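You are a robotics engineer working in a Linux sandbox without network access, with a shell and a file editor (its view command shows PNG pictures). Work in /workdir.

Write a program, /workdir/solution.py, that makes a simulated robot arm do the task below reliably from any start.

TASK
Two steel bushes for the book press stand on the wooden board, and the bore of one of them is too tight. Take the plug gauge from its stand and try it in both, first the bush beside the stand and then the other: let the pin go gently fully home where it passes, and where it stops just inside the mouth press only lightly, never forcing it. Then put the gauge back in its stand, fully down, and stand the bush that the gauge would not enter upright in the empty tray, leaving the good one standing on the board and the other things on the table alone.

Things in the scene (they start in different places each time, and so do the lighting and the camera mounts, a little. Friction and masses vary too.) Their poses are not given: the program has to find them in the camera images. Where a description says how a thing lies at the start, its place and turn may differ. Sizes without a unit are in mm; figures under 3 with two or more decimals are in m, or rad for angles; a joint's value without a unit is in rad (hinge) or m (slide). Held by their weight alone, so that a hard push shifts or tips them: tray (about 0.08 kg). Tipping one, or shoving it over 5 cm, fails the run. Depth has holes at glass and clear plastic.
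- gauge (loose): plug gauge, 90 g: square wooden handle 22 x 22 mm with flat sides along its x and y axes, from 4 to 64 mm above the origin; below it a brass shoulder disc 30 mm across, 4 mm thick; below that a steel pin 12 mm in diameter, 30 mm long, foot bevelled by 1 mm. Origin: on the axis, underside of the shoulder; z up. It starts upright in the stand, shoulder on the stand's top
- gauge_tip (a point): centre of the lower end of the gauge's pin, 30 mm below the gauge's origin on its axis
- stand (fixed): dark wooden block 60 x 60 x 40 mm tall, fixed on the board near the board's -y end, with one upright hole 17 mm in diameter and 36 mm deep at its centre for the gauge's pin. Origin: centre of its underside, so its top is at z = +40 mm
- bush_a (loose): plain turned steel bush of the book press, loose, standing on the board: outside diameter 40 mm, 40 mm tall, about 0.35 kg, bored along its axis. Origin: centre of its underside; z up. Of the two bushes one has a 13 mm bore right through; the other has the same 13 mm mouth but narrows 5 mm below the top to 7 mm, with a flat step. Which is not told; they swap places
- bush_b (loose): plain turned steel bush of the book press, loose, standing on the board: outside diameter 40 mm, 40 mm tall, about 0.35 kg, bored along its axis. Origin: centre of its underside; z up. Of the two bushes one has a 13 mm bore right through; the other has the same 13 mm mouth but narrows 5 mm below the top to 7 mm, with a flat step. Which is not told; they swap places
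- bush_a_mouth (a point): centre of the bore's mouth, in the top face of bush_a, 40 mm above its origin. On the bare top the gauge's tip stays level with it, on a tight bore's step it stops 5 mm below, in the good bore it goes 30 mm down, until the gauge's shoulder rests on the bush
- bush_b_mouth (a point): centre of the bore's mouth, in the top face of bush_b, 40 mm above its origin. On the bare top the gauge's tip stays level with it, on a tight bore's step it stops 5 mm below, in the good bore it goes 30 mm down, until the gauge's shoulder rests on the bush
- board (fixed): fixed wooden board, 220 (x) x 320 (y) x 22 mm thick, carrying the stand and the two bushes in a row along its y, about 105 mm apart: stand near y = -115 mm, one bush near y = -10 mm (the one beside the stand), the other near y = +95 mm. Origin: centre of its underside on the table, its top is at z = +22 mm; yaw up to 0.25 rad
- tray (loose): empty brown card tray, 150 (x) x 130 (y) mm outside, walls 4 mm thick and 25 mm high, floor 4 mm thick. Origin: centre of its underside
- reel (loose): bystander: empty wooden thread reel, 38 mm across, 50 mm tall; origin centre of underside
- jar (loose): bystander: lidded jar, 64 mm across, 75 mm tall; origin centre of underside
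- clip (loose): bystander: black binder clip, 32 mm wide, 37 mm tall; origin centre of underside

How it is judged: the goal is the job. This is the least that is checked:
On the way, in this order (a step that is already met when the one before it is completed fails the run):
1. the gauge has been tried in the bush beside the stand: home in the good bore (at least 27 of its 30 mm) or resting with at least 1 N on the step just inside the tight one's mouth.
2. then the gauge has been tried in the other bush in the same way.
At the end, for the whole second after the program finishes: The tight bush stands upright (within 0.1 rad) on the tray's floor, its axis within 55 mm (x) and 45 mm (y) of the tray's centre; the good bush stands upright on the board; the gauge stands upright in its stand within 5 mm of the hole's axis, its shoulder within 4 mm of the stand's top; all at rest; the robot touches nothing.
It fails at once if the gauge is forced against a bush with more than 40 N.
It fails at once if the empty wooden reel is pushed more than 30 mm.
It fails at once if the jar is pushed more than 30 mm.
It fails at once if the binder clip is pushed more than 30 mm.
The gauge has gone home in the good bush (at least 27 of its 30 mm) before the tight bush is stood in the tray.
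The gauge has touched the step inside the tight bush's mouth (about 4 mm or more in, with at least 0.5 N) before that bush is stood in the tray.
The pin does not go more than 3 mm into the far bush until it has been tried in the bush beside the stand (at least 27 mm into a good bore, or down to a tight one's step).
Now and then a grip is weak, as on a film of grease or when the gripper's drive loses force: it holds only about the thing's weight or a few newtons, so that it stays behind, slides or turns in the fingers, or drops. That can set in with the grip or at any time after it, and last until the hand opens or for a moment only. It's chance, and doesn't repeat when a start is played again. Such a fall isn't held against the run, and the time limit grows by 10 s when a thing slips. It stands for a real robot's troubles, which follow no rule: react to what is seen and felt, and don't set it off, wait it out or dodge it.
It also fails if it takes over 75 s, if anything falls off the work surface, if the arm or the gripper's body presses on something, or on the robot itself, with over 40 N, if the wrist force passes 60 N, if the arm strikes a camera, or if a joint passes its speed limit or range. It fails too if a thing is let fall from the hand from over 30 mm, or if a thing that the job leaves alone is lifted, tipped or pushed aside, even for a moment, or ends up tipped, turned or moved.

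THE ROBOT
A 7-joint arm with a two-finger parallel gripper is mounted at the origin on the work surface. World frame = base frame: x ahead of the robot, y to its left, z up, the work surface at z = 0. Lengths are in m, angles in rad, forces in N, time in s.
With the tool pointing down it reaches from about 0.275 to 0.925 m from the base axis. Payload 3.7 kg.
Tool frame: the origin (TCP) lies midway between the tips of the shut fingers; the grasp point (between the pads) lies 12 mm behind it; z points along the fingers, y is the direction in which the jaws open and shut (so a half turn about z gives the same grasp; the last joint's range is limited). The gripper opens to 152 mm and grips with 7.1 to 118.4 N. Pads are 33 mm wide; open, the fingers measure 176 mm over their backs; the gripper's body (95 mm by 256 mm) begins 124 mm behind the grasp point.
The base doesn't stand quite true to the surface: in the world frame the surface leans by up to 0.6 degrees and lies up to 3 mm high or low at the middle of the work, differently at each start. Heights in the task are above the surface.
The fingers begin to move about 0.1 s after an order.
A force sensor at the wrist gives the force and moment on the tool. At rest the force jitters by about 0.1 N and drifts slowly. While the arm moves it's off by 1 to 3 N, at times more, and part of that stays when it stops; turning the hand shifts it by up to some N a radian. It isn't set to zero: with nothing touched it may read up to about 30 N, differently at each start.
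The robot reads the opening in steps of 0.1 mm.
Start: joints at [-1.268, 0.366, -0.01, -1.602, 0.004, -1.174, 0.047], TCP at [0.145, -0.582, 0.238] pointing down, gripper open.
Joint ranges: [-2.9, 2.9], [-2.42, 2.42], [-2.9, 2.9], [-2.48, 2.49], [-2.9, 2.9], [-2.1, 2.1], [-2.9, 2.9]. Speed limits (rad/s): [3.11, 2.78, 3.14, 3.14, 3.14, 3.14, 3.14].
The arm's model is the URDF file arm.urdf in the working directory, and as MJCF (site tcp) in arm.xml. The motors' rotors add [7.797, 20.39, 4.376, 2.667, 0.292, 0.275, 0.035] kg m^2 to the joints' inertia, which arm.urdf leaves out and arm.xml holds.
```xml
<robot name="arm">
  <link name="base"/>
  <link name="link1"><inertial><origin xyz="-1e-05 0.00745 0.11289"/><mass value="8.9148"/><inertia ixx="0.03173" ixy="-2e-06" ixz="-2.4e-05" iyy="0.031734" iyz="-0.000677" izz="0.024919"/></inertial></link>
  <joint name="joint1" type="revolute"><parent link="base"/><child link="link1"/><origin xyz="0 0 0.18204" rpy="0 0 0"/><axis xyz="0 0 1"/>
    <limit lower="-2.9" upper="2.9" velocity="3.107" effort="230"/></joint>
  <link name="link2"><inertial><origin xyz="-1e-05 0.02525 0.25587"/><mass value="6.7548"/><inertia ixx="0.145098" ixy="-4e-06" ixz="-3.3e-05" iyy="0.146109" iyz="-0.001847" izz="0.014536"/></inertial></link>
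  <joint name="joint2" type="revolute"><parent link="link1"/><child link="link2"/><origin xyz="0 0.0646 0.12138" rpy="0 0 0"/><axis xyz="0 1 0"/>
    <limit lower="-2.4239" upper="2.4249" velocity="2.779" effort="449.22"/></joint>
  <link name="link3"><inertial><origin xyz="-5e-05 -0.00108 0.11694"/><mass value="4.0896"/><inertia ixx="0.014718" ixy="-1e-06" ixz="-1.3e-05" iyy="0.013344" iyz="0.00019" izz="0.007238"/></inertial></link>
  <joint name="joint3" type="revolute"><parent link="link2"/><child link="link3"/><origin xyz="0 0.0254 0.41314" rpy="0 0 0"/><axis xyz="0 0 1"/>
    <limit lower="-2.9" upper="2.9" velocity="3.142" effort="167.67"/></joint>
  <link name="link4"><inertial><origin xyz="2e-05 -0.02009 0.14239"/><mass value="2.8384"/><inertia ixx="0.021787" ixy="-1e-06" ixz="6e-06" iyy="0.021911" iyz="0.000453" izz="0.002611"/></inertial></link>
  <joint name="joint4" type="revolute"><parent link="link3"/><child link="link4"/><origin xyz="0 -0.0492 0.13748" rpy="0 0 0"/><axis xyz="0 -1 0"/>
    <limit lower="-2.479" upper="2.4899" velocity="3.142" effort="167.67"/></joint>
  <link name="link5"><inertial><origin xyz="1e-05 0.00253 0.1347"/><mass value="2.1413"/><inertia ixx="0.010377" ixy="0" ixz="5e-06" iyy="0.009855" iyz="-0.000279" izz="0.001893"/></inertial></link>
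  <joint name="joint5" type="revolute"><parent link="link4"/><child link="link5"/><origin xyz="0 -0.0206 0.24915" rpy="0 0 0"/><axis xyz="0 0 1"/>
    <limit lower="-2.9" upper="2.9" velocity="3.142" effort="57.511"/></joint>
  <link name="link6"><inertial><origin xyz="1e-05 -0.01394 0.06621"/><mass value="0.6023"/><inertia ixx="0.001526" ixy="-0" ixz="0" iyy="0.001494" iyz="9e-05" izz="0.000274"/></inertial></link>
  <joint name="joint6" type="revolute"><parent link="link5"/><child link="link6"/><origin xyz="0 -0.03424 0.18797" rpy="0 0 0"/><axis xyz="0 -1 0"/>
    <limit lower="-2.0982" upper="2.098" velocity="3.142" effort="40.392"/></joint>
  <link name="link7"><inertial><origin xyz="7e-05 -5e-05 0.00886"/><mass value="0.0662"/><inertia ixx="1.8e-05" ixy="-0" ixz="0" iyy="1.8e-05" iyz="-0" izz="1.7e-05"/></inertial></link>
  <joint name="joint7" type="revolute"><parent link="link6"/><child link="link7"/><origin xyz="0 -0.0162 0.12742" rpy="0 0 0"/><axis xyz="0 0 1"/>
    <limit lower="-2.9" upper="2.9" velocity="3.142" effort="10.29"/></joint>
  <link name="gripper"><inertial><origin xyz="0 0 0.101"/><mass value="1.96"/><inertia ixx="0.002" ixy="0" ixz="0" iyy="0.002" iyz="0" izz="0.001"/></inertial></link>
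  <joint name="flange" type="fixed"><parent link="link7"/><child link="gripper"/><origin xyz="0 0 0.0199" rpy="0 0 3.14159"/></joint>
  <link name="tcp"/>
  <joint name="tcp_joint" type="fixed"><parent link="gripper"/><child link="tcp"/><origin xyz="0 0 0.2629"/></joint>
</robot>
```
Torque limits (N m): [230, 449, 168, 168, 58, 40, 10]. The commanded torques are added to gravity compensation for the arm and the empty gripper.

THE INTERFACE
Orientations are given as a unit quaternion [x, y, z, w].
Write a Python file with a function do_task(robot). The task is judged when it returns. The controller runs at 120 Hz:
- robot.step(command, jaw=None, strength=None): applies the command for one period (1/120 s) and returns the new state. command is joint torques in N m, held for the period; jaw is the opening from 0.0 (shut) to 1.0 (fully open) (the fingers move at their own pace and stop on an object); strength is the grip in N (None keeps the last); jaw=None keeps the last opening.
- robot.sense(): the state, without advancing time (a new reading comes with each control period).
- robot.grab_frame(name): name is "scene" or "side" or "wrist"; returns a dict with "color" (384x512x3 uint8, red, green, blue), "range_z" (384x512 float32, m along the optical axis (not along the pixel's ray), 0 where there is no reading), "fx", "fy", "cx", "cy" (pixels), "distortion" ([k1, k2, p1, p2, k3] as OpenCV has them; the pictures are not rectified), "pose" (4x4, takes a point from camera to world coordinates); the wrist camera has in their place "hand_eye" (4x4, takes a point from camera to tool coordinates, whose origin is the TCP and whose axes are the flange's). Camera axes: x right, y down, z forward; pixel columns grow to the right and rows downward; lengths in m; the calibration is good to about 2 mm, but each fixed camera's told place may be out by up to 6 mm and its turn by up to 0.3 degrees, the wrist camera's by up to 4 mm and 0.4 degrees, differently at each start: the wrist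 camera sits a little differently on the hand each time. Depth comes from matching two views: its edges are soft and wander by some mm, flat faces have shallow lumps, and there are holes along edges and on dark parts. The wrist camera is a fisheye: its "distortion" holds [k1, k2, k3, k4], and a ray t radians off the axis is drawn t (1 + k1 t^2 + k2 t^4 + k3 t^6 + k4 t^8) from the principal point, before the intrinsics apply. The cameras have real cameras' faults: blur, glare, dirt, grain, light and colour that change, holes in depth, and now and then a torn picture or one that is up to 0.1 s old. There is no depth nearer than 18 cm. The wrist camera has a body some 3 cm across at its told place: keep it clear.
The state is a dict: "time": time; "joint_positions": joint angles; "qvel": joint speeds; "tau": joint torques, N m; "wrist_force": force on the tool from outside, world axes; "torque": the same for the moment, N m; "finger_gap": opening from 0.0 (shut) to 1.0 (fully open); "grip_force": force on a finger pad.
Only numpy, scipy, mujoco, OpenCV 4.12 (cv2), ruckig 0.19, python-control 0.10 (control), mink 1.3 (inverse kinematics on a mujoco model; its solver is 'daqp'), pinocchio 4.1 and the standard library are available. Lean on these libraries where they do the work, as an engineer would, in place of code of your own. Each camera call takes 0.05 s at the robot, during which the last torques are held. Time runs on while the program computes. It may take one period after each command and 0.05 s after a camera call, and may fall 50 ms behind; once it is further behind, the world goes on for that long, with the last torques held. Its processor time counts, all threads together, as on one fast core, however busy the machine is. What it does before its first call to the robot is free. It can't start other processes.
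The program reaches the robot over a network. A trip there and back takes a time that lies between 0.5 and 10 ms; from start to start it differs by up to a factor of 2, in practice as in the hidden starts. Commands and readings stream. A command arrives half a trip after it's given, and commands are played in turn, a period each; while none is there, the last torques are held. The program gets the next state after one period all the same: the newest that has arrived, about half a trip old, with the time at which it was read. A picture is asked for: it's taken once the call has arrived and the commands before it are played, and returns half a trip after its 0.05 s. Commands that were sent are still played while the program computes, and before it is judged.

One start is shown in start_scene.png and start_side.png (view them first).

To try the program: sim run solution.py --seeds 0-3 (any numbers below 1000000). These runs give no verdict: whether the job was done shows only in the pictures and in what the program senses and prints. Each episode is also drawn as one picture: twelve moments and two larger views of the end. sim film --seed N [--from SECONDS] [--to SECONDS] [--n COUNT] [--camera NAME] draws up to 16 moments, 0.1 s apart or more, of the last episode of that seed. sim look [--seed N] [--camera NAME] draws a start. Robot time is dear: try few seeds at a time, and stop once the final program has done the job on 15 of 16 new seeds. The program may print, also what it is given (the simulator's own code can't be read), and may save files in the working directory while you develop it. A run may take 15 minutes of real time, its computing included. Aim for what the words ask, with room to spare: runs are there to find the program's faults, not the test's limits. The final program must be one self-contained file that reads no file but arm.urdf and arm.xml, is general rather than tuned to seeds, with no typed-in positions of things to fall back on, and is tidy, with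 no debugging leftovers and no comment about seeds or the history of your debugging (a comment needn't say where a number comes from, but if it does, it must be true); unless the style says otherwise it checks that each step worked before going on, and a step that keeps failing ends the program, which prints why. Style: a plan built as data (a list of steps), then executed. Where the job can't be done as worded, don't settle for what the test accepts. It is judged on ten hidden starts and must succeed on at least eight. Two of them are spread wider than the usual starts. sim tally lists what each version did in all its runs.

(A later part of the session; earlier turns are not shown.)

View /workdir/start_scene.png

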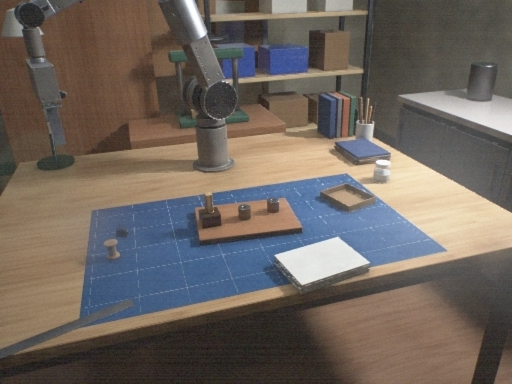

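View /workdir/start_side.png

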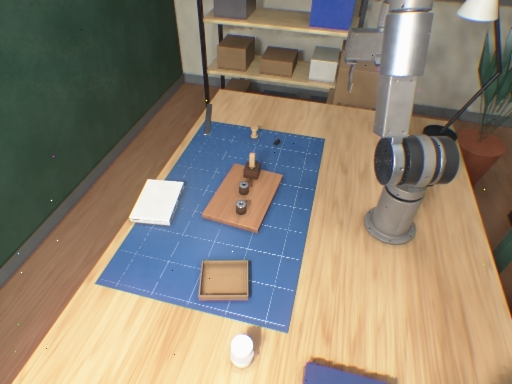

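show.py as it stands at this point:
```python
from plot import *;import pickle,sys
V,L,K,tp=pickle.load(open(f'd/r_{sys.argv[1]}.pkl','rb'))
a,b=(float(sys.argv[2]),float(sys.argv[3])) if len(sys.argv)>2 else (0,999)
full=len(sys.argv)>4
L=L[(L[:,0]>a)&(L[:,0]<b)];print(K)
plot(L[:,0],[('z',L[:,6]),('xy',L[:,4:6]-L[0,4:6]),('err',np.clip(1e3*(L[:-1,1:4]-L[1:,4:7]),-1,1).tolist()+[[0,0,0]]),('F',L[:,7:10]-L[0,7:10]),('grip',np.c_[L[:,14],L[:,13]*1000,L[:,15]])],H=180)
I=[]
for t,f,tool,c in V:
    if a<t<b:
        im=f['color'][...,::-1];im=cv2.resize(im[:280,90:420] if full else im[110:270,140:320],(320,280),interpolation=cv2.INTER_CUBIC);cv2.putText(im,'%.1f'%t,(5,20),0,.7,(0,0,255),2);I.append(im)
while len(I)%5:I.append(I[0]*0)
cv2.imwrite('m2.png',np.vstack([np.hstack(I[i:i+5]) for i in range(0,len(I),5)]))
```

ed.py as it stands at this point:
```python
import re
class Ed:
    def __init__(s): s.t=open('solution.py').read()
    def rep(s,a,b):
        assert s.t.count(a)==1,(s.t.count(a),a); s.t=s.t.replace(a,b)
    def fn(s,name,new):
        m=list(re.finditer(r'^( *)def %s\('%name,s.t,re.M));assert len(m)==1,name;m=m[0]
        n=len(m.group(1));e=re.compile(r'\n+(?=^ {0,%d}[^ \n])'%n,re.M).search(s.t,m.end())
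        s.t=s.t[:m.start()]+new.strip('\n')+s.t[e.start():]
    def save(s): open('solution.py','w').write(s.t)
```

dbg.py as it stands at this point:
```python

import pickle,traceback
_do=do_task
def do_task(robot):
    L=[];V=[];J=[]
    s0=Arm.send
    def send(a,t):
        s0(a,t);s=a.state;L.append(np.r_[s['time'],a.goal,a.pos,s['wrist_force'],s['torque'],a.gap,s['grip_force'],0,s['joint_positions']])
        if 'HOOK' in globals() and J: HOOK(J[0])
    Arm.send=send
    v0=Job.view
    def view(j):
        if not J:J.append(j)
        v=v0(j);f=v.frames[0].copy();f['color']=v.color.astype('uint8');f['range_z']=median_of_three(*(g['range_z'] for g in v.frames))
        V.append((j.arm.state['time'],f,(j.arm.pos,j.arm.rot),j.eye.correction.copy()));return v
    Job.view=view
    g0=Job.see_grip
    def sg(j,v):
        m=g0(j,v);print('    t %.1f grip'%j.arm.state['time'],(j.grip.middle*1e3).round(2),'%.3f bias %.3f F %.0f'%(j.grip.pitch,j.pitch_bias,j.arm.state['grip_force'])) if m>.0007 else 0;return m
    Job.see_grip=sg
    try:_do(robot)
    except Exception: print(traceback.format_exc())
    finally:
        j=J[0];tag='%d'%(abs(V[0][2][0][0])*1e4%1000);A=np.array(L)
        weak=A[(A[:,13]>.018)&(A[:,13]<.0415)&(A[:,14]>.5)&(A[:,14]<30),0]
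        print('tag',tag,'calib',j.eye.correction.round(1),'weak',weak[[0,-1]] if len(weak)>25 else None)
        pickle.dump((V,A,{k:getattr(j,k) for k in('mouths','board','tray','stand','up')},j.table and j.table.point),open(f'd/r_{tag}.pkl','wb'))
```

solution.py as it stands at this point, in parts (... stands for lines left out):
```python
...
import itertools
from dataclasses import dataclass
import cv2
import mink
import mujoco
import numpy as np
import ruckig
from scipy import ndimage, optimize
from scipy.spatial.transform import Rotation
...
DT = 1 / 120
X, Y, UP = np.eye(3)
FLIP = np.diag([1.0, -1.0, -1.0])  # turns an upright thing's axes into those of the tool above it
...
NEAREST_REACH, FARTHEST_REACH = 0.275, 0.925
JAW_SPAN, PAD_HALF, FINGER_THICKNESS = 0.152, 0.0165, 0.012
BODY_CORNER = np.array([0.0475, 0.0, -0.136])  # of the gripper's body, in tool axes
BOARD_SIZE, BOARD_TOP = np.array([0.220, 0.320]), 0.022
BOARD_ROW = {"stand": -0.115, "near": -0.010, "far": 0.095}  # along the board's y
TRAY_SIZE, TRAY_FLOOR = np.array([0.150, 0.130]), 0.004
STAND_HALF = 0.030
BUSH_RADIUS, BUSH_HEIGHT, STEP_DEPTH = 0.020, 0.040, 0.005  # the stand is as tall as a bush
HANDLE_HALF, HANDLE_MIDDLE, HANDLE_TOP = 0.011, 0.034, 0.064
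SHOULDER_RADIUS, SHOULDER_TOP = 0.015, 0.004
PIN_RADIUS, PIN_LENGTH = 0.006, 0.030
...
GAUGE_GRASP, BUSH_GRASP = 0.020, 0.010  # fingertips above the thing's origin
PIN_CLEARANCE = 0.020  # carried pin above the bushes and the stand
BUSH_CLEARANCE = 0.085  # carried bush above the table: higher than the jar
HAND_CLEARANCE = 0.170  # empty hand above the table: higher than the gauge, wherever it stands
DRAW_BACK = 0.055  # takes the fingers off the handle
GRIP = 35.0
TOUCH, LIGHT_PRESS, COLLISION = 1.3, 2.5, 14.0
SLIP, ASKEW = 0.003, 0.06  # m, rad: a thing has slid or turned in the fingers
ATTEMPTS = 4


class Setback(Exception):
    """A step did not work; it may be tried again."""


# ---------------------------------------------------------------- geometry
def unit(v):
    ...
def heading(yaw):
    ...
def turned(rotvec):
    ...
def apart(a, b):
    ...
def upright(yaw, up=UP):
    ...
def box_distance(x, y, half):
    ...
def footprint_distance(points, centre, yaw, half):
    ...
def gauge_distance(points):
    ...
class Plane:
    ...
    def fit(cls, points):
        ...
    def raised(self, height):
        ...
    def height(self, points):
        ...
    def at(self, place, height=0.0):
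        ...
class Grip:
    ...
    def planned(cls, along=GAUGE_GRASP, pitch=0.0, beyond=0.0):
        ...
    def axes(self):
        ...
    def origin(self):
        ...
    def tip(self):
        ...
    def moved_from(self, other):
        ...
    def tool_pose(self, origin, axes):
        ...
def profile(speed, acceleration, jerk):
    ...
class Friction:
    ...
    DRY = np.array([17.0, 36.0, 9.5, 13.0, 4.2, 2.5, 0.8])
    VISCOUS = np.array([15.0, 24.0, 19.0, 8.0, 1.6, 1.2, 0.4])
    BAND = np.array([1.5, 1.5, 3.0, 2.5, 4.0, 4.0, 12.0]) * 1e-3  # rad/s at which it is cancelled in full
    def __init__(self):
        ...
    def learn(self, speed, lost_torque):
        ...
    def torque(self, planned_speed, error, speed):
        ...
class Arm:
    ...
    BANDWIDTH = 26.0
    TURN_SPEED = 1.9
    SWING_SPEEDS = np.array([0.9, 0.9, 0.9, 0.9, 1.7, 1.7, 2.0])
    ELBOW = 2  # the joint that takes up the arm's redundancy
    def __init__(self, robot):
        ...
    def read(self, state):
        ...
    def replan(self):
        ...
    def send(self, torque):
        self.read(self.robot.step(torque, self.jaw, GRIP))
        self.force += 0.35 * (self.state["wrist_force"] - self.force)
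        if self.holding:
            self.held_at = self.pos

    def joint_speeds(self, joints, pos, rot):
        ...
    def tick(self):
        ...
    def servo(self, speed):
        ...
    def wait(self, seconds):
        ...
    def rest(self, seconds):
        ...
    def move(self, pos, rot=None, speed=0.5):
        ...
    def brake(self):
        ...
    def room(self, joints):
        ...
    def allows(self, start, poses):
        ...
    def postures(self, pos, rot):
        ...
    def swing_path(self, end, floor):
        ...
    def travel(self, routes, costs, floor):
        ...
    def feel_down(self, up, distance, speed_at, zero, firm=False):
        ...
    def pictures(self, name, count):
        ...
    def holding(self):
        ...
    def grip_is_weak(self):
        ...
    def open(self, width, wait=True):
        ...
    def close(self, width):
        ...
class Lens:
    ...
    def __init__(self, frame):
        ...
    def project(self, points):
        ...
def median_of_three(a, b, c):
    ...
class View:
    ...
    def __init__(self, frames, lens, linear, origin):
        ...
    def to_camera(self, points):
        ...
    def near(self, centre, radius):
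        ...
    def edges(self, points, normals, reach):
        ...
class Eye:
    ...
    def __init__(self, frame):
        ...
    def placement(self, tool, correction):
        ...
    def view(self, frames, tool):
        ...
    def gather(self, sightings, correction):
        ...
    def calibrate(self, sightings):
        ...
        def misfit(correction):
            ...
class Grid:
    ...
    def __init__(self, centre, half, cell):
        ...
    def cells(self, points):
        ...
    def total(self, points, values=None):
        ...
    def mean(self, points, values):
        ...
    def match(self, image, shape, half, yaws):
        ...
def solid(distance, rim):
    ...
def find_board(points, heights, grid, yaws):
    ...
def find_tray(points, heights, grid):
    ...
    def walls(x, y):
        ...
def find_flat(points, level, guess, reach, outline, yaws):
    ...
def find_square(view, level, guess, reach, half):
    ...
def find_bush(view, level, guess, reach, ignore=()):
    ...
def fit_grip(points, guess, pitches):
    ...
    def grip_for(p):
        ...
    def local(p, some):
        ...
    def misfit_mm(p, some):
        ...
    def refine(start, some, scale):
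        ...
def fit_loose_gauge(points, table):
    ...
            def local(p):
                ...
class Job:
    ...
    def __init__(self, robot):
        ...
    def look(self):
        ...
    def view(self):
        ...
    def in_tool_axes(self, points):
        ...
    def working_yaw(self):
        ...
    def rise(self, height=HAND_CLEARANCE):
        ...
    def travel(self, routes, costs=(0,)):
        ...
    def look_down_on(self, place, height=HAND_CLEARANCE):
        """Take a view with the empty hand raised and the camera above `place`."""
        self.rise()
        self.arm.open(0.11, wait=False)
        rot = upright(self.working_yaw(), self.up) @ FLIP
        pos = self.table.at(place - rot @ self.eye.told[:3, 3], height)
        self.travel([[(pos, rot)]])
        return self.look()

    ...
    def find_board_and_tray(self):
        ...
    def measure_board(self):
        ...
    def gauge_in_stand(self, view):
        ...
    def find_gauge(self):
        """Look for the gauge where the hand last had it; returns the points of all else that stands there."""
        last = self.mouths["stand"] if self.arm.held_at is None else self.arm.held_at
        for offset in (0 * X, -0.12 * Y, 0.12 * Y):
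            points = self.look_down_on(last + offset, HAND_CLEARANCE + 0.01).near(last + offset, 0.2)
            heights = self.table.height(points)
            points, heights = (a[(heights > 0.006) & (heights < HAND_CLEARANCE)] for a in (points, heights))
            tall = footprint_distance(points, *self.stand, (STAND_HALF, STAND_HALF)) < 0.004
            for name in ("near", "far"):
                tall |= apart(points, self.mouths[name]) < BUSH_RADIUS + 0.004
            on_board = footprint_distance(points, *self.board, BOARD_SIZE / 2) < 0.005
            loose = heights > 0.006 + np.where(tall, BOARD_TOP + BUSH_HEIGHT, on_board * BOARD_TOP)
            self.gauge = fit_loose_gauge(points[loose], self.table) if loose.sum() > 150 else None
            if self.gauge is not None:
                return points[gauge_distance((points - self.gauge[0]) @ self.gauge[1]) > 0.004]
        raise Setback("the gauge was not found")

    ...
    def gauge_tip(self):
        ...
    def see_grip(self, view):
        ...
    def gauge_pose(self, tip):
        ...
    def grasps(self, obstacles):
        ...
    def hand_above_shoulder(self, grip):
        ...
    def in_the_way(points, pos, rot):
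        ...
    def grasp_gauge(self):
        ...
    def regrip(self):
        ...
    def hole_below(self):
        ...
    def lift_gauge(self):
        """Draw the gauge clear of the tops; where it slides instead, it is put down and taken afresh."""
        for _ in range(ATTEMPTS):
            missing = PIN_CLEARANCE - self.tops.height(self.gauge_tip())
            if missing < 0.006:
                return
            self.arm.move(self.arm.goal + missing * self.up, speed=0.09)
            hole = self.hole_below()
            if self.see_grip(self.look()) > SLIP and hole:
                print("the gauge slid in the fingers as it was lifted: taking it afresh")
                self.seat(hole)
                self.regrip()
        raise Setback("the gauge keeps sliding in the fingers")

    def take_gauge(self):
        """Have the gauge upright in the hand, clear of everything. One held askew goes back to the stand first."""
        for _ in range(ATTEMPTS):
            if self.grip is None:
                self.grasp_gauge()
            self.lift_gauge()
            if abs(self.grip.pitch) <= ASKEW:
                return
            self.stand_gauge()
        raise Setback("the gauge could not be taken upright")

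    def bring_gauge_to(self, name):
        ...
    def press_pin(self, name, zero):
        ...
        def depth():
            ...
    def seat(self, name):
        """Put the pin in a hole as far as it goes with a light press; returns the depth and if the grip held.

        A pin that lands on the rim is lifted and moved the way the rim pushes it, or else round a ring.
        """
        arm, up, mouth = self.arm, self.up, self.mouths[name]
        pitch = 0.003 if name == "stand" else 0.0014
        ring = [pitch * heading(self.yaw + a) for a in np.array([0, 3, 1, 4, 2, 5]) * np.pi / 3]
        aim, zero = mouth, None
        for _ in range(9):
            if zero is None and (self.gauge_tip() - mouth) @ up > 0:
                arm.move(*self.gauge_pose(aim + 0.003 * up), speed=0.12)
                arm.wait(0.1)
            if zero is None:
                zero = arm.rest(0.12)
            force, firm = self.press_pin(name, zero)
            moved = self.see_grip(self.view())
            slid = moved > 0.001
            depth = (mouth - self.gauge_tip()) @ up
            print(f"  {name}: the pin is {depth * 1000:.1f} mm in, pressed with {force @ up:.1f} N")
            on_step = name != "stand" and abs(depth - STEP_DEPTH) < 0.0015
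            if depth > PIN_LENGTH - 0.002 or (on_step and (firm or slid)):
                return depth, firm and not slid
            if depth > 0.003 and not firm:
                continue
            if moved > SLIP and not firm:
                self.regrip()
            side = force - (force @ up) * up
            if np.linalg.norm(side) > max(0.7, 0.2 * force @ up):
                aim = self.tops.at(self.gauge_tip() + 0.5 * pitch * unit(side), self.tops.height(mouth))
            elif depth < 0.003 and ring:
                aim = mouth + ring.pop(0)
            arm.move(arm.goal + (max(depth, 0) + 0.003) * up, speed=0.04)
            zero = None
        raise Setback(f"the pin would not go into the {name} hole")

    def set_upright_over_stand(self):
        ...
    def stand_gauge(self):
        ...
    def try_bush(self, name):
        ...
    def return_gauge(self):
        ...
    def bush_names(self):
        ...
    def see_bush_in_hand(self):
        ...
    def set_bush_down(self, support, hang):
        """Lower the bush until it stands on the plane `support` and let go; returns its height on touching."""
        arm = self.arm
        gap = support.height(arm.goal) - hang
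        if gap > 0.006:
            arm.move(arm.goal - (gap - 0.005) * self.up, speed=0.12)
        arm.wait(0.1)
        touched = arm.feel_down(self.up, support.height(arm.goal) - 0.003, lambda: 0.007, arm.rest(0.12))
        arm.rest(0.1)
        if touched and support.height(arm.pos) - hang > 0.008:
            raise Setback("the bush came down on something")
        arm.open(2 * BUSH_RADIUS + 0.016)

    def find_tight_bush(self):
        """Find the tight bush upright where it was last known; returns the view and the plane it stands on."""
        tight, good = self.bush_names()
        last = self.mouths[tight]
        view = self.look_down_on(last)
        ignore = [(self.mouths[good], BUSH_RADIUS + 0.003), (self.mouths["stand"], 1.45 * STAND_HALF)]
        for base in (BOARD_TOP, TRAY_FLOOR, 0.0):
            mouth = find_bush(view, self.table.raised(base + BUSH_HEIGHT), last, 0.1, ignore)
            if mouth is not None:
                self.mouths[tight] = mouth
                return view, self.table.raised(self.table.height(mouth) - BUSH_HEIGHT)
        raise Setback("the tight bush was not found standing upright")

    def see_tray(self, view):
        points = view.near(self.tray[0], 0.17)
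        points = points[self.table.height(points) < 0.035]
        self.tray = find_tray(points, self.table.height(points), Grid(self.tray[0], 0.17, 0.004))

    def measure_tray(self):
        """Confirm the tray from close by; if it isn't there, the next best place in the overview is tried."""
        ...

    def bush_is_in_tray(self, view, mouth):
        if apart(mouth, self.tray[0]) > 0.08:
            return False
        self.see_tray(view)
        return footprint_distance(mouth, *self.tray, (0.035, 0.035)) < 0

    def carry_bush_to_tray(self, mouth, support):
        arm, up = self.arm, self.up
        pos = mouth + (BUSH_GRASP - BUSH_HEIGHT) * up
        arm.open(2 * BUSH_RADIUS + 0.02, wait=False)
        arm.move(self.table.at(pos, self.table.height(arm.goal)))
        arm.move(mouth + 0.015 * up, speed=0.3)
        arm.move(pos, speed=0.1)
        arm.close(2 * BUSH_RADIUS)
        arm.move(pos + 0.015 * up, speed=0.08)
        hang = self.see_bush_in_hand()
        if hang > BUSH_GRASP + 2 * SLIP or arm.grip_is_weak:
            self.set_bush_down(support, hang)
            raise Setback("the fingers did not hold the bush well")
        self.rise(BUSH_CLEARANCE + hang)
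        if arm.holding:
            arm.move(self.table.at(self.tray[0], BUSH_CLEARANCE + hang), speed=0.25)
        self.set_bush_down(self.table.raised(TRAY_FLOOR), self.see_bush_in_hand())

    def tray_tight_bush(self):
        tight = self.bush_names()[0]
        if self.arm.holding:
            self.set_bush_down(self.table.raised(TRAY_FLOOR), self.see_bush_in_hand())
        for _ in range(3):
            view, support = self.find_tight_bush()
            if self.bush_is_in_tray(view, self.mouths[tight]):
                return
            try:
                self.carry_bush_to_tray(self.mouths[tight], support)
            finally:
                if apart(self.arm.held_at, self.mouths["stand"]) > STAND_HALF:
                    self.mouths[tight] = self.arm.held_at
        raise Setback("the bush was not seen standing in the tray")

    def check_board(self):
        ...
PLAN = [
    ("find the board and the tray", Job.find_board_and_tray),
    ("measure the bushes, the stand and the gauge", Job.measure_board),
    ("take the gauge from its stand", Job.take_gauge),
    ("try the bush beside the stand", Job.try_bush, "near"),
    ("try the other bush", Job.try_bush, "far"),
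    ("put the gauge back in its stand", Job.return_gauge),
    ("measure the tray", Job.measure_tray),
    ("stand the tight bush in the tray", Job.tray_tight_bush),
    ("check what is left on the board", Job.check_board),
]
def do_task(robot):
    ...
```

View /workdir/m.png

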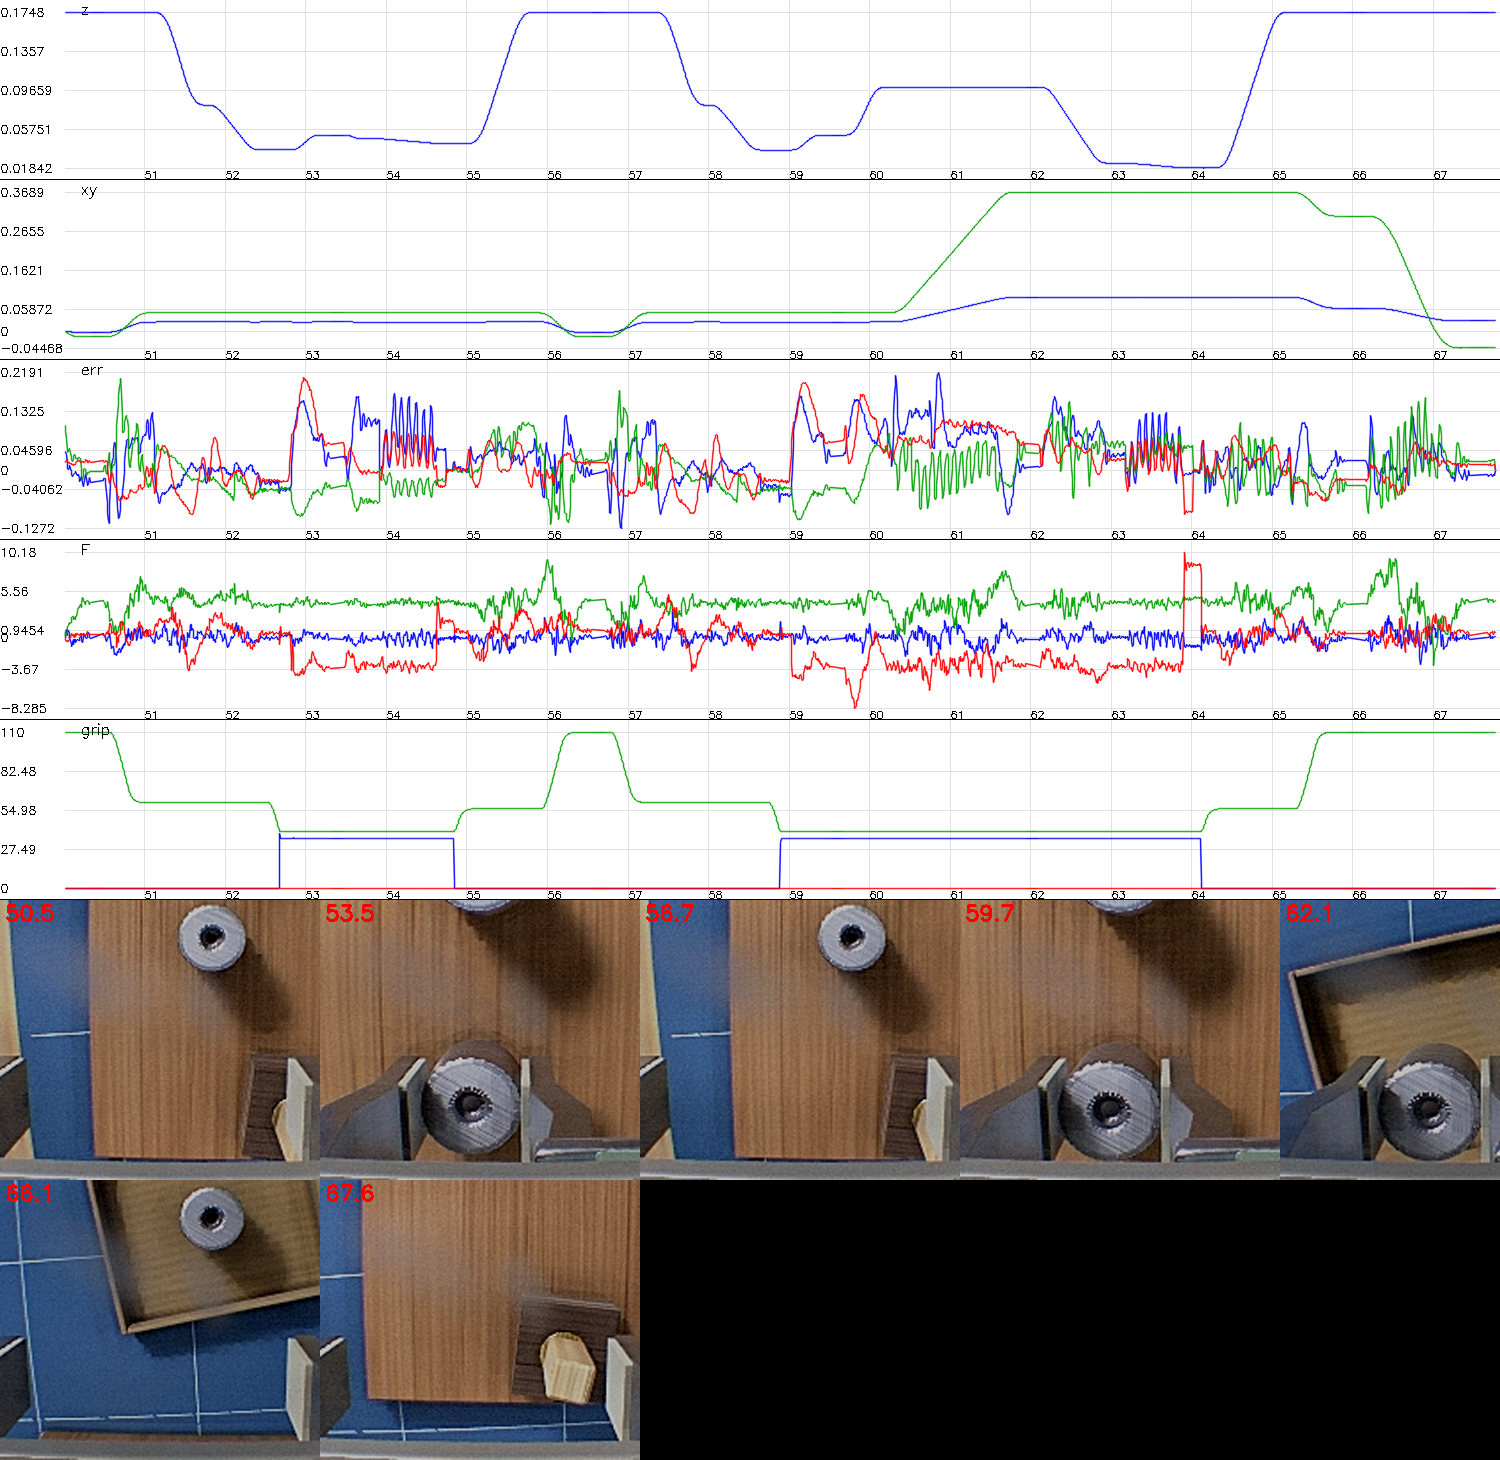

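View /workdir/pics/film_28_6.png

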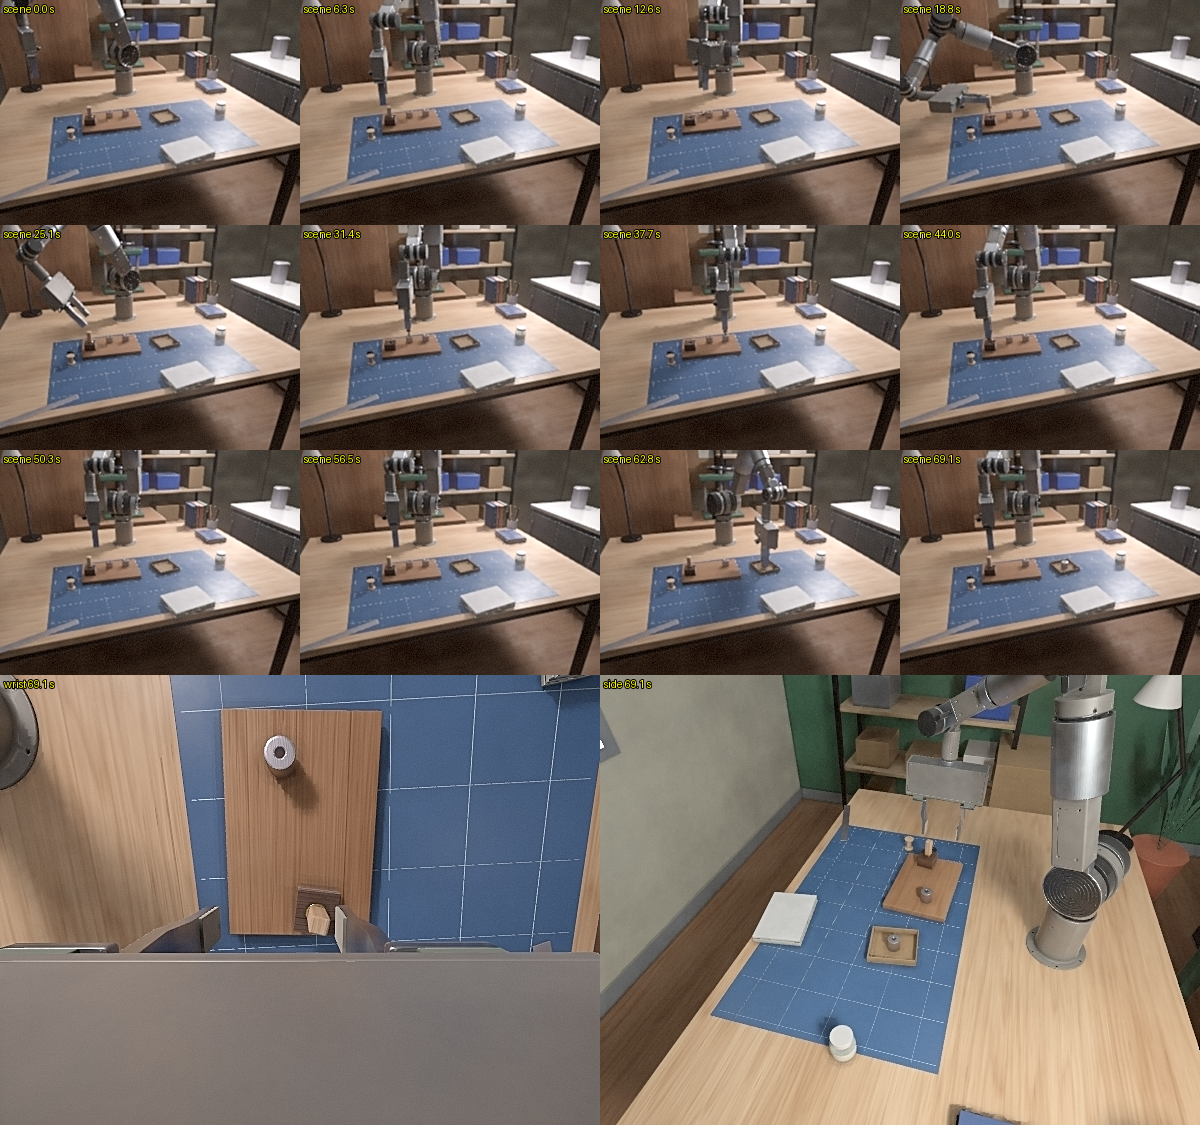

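```bash
cd /workdir; sed -i 's/self.arm.open(0.11, wait=False)/self.arm.open(0.14, wait=False)/' solution.py
python - <<'E'
t=open('dbg.py').read()
t=t.replace("    try:_do(robot)","""    p0=Job.press_pin
    def pp(j,name,zero):
        n=len(L);g=j.arm.goal.copy();r=p0(j,name,zero);F=ndimage.uniform_filter1d((np.array(L[n:])[:,7:10]-zero)@j.arm.rot,8,axis=0)
        if name!='stand':print('    side F',F[abs(F[:,:2]).argmax(0),[0,1]].round(1),'gave',((j.arm.pos-g)@j.arm.rot*1e3)[:2].round(2),'x',round(j.grip.middle[0]*1e3,2))
        return r
    Job.press_pin=pp
    try:_do(robot)""").replace(" if m>.0007 "," if m>.0012 ")
open('dbg.py','w').write(t)
E
cat solution.py dbg.py > dev.py; sim run dev.py --seeds 15-22 | grep -v -e 'done: [fmt]' -e drawn -e printed
```

```text
seed 15: ran (43.48 s, 0.84 s of it while the program computed)
  peaks (forces smoothed over 0.04 s; joint_speed as a share of its limit): {'wrist_N': 5.43, 'joint_speed': 0.64}
        side F [ 0.8 -0.6] gave [-0.09 -0.02] x 0.38
      near: the pin is 30.1 mm in, pressed with 5.0 N
    the near bush is good
        side F [ 0.7 -0.5] gave [-0.15 -0.03] x 0.15
      far: the pin is 5.2 mm in, pressed with 4.1 N
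    the far bush is tight
      stand: the pin is 30.4 mm in, pressed with 5.3 N
    28.1 s: done: put the gauge back in its stand
    40.4 s: done: stand the tight bush in the tray
    42.0 s: done: check what is left on the board
    tag 37 calib [ 6.7  3.  -0.5 -1.   3.1 -0.   3. ] weak None
seed 16: ran (45.09 s, 0.78 s of it while the program computed)
  peaks (forces smoothed over 0.04 s; joint_speed as a share of its limit): {'wrist_N': 6.81, 'joint_speed': 0.64}
        side F [ 0.4 -0.7] gave [-0.   -0.01] x -0.25
      near: the pin is 4.8 mm in, pressed with 4.9 N
    the near bush is tight
        side F [0.5 0.7] gave [-0.04 -0.02] x -0.29
      far: the pin is 29.9 mm in, pressed with 5.5 N
    the far bush is good
      stand: the pin is 29.8 mm in, pressed with 5.1 N
    27.9 s: done: put the gauge back in its stand
    41.7 s: done: stand the tight bush in the tray
    43.6 s: done: check what is left on the board
    tag 441 calib [ 2.1 -1.6 -2.8  2.5  0.8 -0.   0.3] weak None
seed 17: ran (42.28 s, 0.79 s of it while the program computed)
  peaks (forces smoothed over 0.04 s; joint_speed as a share of its limit): {'wrist_N': 6.5, 'joint_speed': 0.65}
        side F [ 0.8 -0.9] gave [-0.03 -0.03] x 0.76
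      near: the pin is 29.5 mm in, pressed with 7.2 N
    the near bush is good
        side F [ 0.5 -0.6] gave [-0.09 -0.01] x 0.8
      far: the pin is 4.5 mm in, pressed with 5.0 N
    the far bush is tight
      stand: the pin is 29.6 mm in, pressed with 6.1 N
    27.4 s: done: put the gauge back in its stand
    39.2 s: done: stand the tight bush in the tray
    40.8 s: done: check what is left on the board
    tag 191 calib [-0.1 -2.2 -1.9 -1.5  0.6 -0.  -1. ] weak None
seed 18: ran (41.9 s, 0.8 s of it while the program computed)
  peaks (forces smoothed over 0.04 s; joint_speed as a share of its limit): {'wrist_N': 5.83, 'joint_speed': 0.64}
        side F [-0.8 -0.7] gave [-0.05 -0.04] x -0.19
      near: the pin is 29.2 mm in, pressed with 5.5 N
    the near bush is good
        side F [ 0.5 -0.5] gave [-0.06 -0.03] x -0.14
      far: the pin is 4.4 mm in, pressed with 5.1 N
    the far bush is tight
      stand: the pin is 29.1 mm in, pressed with 6.8 N
    27.3 s: done: put the gauge back in its stand
    38.9 s: done: stand the tight bush in the tray
    40.4 s: done: check what is left on the board
    tag 651 calib [-0.8  0.8 -3.1  3.6 -1.  -0.  -4.6] weak None
seed 19: ran (43.11 s, 0.78 s of it while the program computed)
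  peaks (forces smoothed over 0.04 s; joint_speed as a share of its limit): {'wrist_N': 7.59, 'joint_speed': 0.64}
        side F [ 0.6 -0.8] gave [-0.09 -0.03] x 0.21
      near: the pin is 29.9 mm in, pressed with 5.8 N
    the near bush is good
        side F [ 0.6 -0.5] gave [-0.05 -0.01] x 0.16
      far: the pin is 4.9 mm in, pressed with 4.7 N
    the far bush is tight
      stand: the pin is 30.1 mm in, pressed with 6.1 N
    27.5 s: done: put the gauge back in its stand
    39.9 s: done: stand the tight bush in the tray
    41.6 s: done: check what is left on the board
    tag 1 calib [-4.2  1.6 -3.4  2.1  1.4 -0.  -0.4] weak None
seed 20: ran (45.34 s, 0.78 s of it while the program computed)
  peaks (forces smoothed over 0.04 s; joint_speed as a share of its limit): {'wrist_N': 6.58, 'joint_speed': 0.64}
        side F [0.7 0.6] gave [-0.   -0.01] x 0.45
      near: the pin is 5.3 mm in, pressed with 4.8 N
    the near bush is tight
        side F [0.5 0.7] gave [-0.02 -0.03] x 0.39
      far: the pin is 30.3 mm in, pressed with 5.4 N
    the far bush is good
      stand: the pin is 30.6 mm in, pressed with 5.5 N
    27.8 s: done: put the gauge back in its stand
    41.9 s: done: stand the tight bush in the tray
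    43.9 s: done: check what is left on the board
    tag 452 calib [ 4.1  2.   1.  -0.1 -0.5 -0.   1.3] weak None
seed 21: ran (43.77 s, 0.8 s of it while the program computed)
  peaks (forces smoothed over 0.04 s; joint_speed as a share of its limit): {'wrist_N': 6.57, 'joint_speed': 0.64}
        side F [ 0.4 -0.6] gave [0.01 0.  ] x 0.44
      near: the pin is 4.8 mm in, pressed with 4.8 N
    the near bush is tight
        side F [ 0.5 -0.8] gave [0. 0.] x 0.35
      far: the pin is 29.8 mm in, pressed with 5.5 N
    the far bush is good
      stand: the pin is 29.9 mm in, pressed with 6.0 N
    27.6 s: done: put the gauge back in its stand
    40.6 s: done: stand the tight bush in the tray
    42.3 s: done: check what is left on the board
    tag 901 calib [-0.9 -4.   0.2 -0.5  0.2  0.  -0.3] weak None
seed 22: ran (42.98 s, 0.78 s of it while the program computed)
  peaks (forces smoothed over 0.04 s; joint_speed as a share of its limit): {'wrist_N': 7.44, 'joint_speed': 0.64}
        side F [ 1.  -0.7] gave [ 0.02 -0.01] x 0.49
      near: the pin is 30.3 mm in, pressed with 5.8 N
    the near bush is good
        side F [0.4 0.7] gave [-0.02 -0.01] x 0.27
      far: the pin is 5.4 mm in, pressed with 4.3 N
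    the far bush is tight
      stand: the pin is 30.6 mm in, pressed with 5.3 N
    27.9 s: done: put the gauge back in its stand
    39.9 s: done: stand the tight bush in the tray
    41.5 s: done: check what is left on the board
    tag 125 calib [-2.1 -2.   3.4  1.8 -0.2  0.   3.8] weak None
8 run
```

```bash
cd /workdir; cat > ends.py <<'E'
import cv2,glob,os,sys,numpy as np
I=[]
for s in map(int,sys.argv[1:]):
    f=max(glob.glob(f'pics/film_*_{s}.png'),key=os.path.getmtime);im=cv2.imread(f)[675:,600:][90:430,80:480].copy();cv2.putText(im,str(s),(5,25),0,.8,(0,0,255),2);I.append(im)
while len(I)%4:I.append(I[0]*0)
cv2.imwrite('m.png',np.vstack([np.hstack(I[i:i+4]) for i in range(0,len(I),4)]))
E
python ends.py 15 16 17 18 19 20 21 22
cat > hook2.py <<'E'
_h={}
def HOOK(j):
    a=j.arm;t=a.state['time']
    for i,(cond,dur) in enumerate(EV):
        if i not in _h and a.holding and cond(j): _h[i]=t;a.jaw=(a.held_width+.003)/JAW_SPAN;print('DROP',i,t)
        if _h.get(i) and t>_h[i]+dur:_h[i]=None;a.jaw=0. if a.held_width else a.jaw
hz=lambda j:j.table.height(j.arm.pos)
E
(cat solution.py dbg.py hook2.py; echo "EV=[(lambda j:j.passes.get('near')==False,1.0),(lambda j:j.arm.held_width>.03 and apart(j.arm.pos,j.tray[0])<.2,.5)]") > dev.py; sim run dev.py --seeds 21 | grep -v -e 'done: [fm]' -e printed
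```

View /workdir/m.png

```text
seed 21: ran (43.13 s, 0.63 s of it while the program computed)
  peaks (forces smoothed over 0.04 s; joint_speed as a share of its limit): {'wrist_N': 6.44, 'joint_speed': 0.64}
    9.7 s: done: take the gauge from its stand
        side F [ 0.4 -0.5] gave [-0.  0.] x 0.2
      near: the pin is 4.9 mm in, pressed with 4.4 N
    the near bush is tight
    13.2 s: done: try the bush beside the stand
    DROP 0 13.2583
        t 14.0 grip [ 0.24  0.   10.94] 0.000 bias 0.000 F 0
    the gauge slid in the fingers as it was lifted: taking it afresh
        side F [ 0.2 -0.5] gave [ 0.01 -0.01] x 0.24
      near: the pin is 4.8 mm in, pressed with -0.1 N
        side F [ 0.7 -0.8] gave [ 0.02 -0.  ] x 0.12
      far: the pin is 29.8 mm in, pressed with 5.2 N
    the far bush is good
    22.6 s: done: try the other bush
      stand: the pin is 30.0 mm in, pressed with 6.1 N
    30.5 s: done: put the gauge back in its stand
    DROP 1 38.2833
    39.5 s: could not stand the tight bush in the tray: the bush has left the fingers
    41.1 s: could not stand the tight bush in the tray: the tight bush was not found standing upright
    41.4 s: could not stand the tight bush in the tray: the tight bush was not found standing upright
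    41.7 s: could not stand the tight bush in the tray: the tight bush was not found standing upright
    giving up
    tag 901 calib [-0.8 -3.8 -0.3 -0.5  0.2  0.  -0.9] weak [13.3667 38.4   ]
seed 21 drawn, picture: /workdir/pics/film_37_21.png
1 run
```

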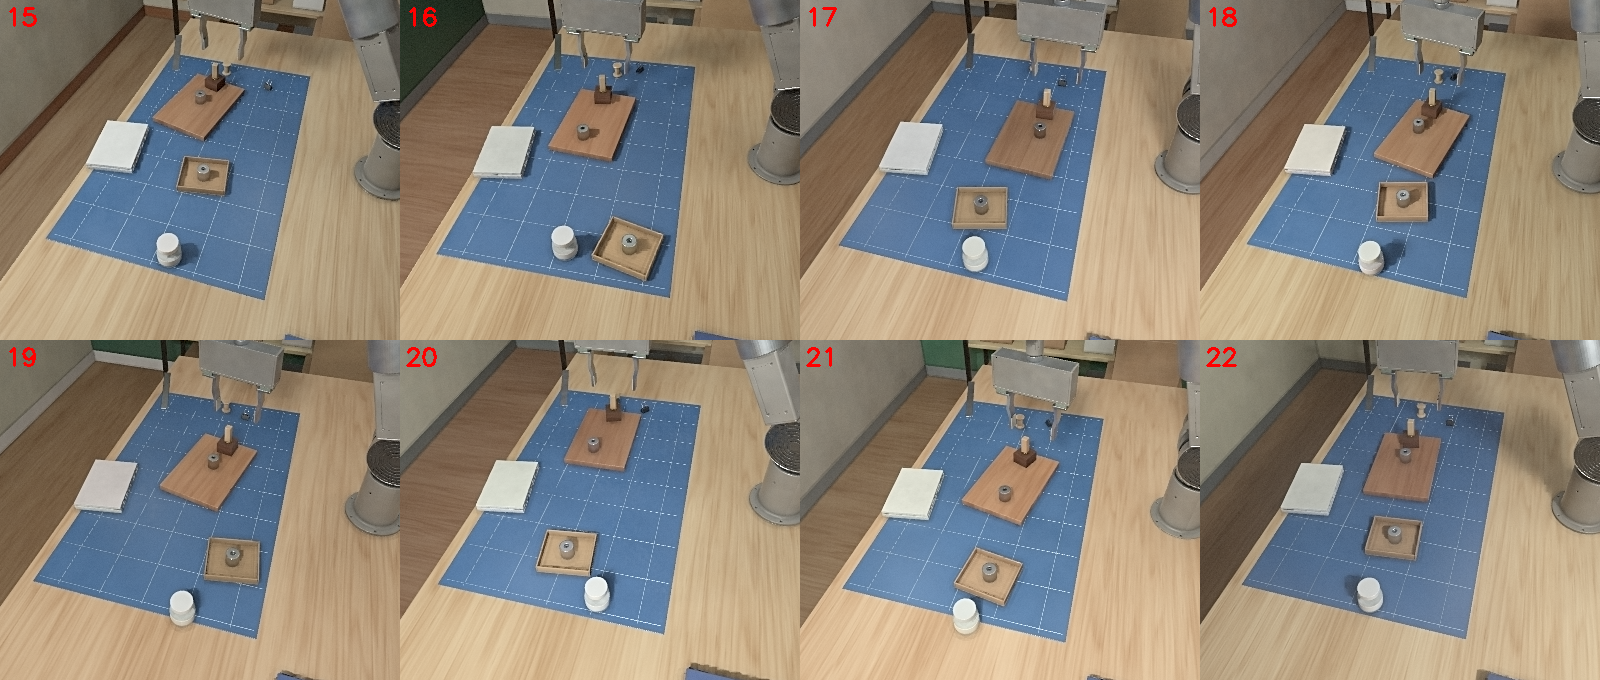

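```bash
cd /workdir; sim film --seed 21 --from 38.2 --to 39.3 --n 12 --camera side; python show.py 901 37 43 f
```

View /workdir/pics/film_37_21.png

```text
picture: /workdir/pics/part_1_21.png
{'mouths': {'near': array([0.53132235, 0.33646528, 0.09544659]), 'far': array([0.56386712, 0.07771435, 0.06340039]), 'stand': array([ 0.54410748, -0.12460618,  0.06460959])}, 'board': (array([ 0.562, -0.016,  0.   ]), np.float64(-0.19999999999999962)), 'tray': (array([0.5265, 0.3675, 0.    ]), np.float64(-0.17079632679489531)), 'stand': (array([ 0.54415303, -0.12470766,  0.06476566]), np.float64(1.12)), 'up': array([0.00923593, 0.00464125, 0.99994658])}
```

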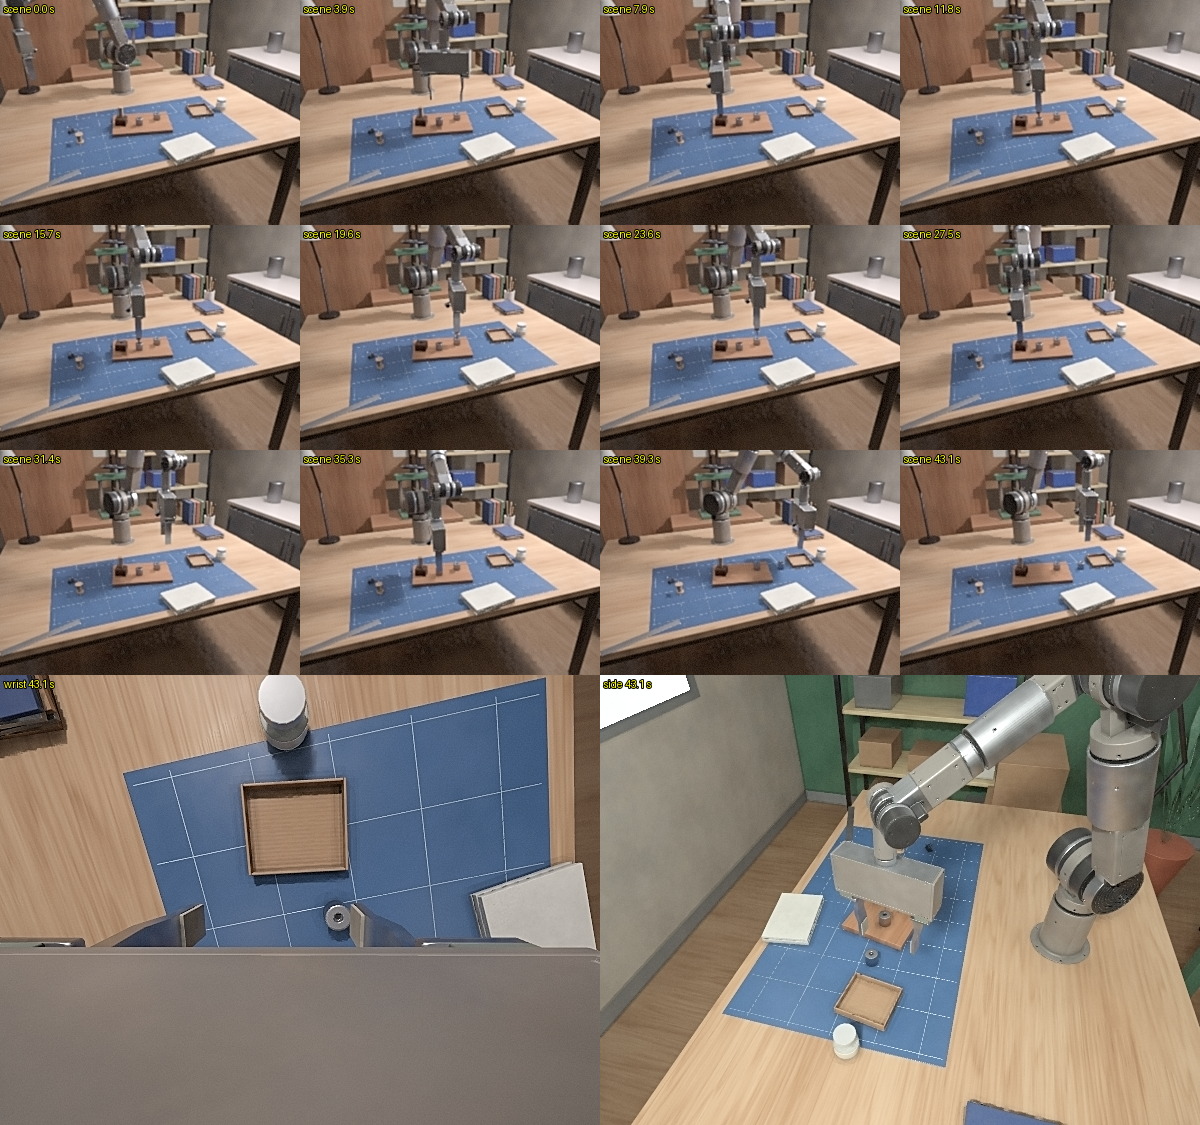

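```bash
cd /workdir; python - <<'E'
from ed import *
e=Ed()
e.rep('''        if self.holding:
            self.held_at''','''        if self.holding and self.state["grip_force"] > 0:
            self.held_at''')
e.fn('find_tight_bush','''
    def find_tight_bush(self):
        """Find the tight bush upright near where it was last known; returns the view and the plane it stands on."""
        tight, good = self.bush_names()
        ignore = [(self.mouths[good], BUSH_RADIUS + 0.003), (self.mouths["stand"], 1.45 * STAND_HALF)]
        for offset in SEARCH:
            place = self.mouths[tight] + offset
            view = self.look_down_on(place)
            for base in (BOARD_TOP, TRAY_FLOOR, 0.0):
                mouth = find_bush(view, self.table.raised(base + BUSH_HEIGHT), place, 0.12, ignore)
                if mouth is not None:
                    self.mouths[tight] = mouth
                    return view, self.table.raised(self.table.height(mouth) - BUSH_HEIGHT)
        raise Setback("the tight bush was not found standing upright")
''')
e.rep('for offset in (0 * X, -0.12 * Y, 0.12 * Y):','for offset in SEARCH:')
e.rep('ATTEMPTS = 4\n','SEARCH = (0 * Y, -0.12 * Y, 0.12 * Y)  # views taken around the place where a thing was lost\nATTEMPTS = 4\n')
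e.rep('footprint_distance(mouth, *self.tray, (0.035, 0.035)) < 0','footprint_distance(mouth, *self.tray, TRAY_SIZE / 2) < -BUSH_RADIUS / 2')
e.rep('abs(depth - STEP_DEPTH) < 0.0015','abs(depth - STEP_DEPTH) < 0.0018')
e.rep('''        if self.arm.holding:
            self.set_bush_down(self.table.raised(TRAY_FLOOR), self.see_bush_in_hand())
        for _ in range(3):
            view, support = self.find_tight_bush()
            if self.bush_is_in_tray(view, self.mouths[tight]):
                return
            try:
                self.carry_bush_to_tray(self.mouths[tight], support)
            finally:
                if apart(self.arm.held_at, self.mouths["stand"]) > STAND_HALF:
                    self.mouths[tight] = self.arm.held_at
''','''        for _ in range(ATTEMPTS):
            if not self.arm.holding:
                view, support = self.find_tight_bush()
                if self.bush_is_in_tray(view, self.mouths[tight]):
                    return
                self.take_bush(self.mouths[tight], support)
            try:
                self.carry_bush_to_tray()
            finally:
                self.mouths[tight] = self.arm.held_at
''')
e.fn('carry_bush_to_tray','''
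    def take_bush(self, mouth, support):
        """Grip the bush and lift it a little, to see that it comes along."""
        arm, up = self.arm, self.up
        pos = mouth + (BUSH_GRASP - BUSH_HEIGHT) * up
        arm.open(2 * BUSH_RADIUS + 0.02, wait=False)
        arm.move(self.table.at(pos, self.table.height(arm.goal)))
        arm.move(mouth + 0.015 * up, speed=0.3)
        arm.move(pos, speed=0.1)
        arm.close(2 * BUSH_RADIUS)
        arm.move(pos + 0.015 * up, speed=0.08)
        hang = self.see_bush_in_hand()
        if hang > BUSH_GRASP + 2 * SLIP or arm.grip_is_weak:
            self.set_bush_down(support, hang)
            raise Setback("the fingers did not hold the bush well")

    def carry_bush_to_tray(self):
        height = BUSH_CLEARANCE + BUSH_GRASP
        self.rise(height)
        if self.arm.holding:
            self.arm.move(self.table.at(self.tray[0], height), speed=0.25)
        self.set_bush_down(self.table.raised(TRAY_FLOOR), self.see_bush_in_hand())
''')
e.rep('''and let go; returns its height on touching."""''','''and let go."""''')
e.save()
E
(cat solution.py dbg.py hook2.py; cat <<'E'
EV=[(lambda j:j.grip and hz(j)>.0845,1.2),(lambda j:j.arm.held_width>.03 and apart(j.arm.pos,j.tray[0])<.2,.15)]
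_b=Job.bring_gauge_to
def bb(j,n):
    _b(j,n)
    if n!='stand':j.mouths[n]=j.mouths[n]+{'near':np.array([.0007,.001,0]),'far':np.array([-.0017,.0012,0])}[n]
Job.bring_gauge_to=bb
E
) > dev.py; sim run dev.py --seeds 21 | grep -v -e 'done: [fm]' -e printed
```

```text
seed 21: ran (63.09 s, 0.89 s of it while the program computed)
  peaks (forces smoothed over 0.04 s; joint_speed as a share of its limit): {'wrist_N': 6.74, 'joint_speed': 0.64}
    DROP 0 8.8
        t 9.7 grip [-0.87 -0.   36.01] 0.000 bias -0.004 F 0
    the gauge slid in the fingers as it was lifted: taking it afresh
    10.7 s: could not take the gauge from its stand: the gauge has left the fingers
    15.6 s: done: take the gauge from its stand
        side F [-1.1  0.6] gave [ 0.02 -0.  ] x -0.5
      near: the pin is 4.9 mm in, pressed with 4.6 N
    the near bush is tight
    19.1 s: done: try the bush beside the stand
        side F [-0.6  0.4] gave [0.02 0.02] x -0.62
      far: the pin is 0.2 mm in, pressed with 4.6 N
        side F [ 0.4 -0.4] gave [0.01 0.  ] x -0.29
      far: the pin is 0.1 mm in, pressed with 5.2 N
        side F [-0.3 -0.5] gave [0.01 0.  ] x -0.34
      far: the pin is -0.0 mm in, pressed with 4.9 N
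        side F [ 0.5 -0.4] gave [ 0.01 -0.01] x -0.52
      far: the pin is -0.1 mm in, pressed with 5.0 N
        side F [0.5 1. ] gave [0.15 0.01] x -0.46
      far: the pin is 29.8 mm in, pressed with 4.5 N
    the far bush is good
    32.3 s: done: try the other bush
      stand: the pin is 29.9 mm in, pressed with 6.4 N
    40.2 s: done: put the gauge back in its stand
    DROP 1 47.975
    49.2 s: could not stand the tight bush in the tray: the bush has left the fingers
    60.0 s: done: stand the tight bush in the tray
    61.6 s: done: check what is left on the board
    tag 901 calib [-0.8 -4.   0.1 -0.4  0.2  0.  -1.8] weak None
seed 21 drawn, picture: /workdir/pics/film_38_21.png
1 run
```

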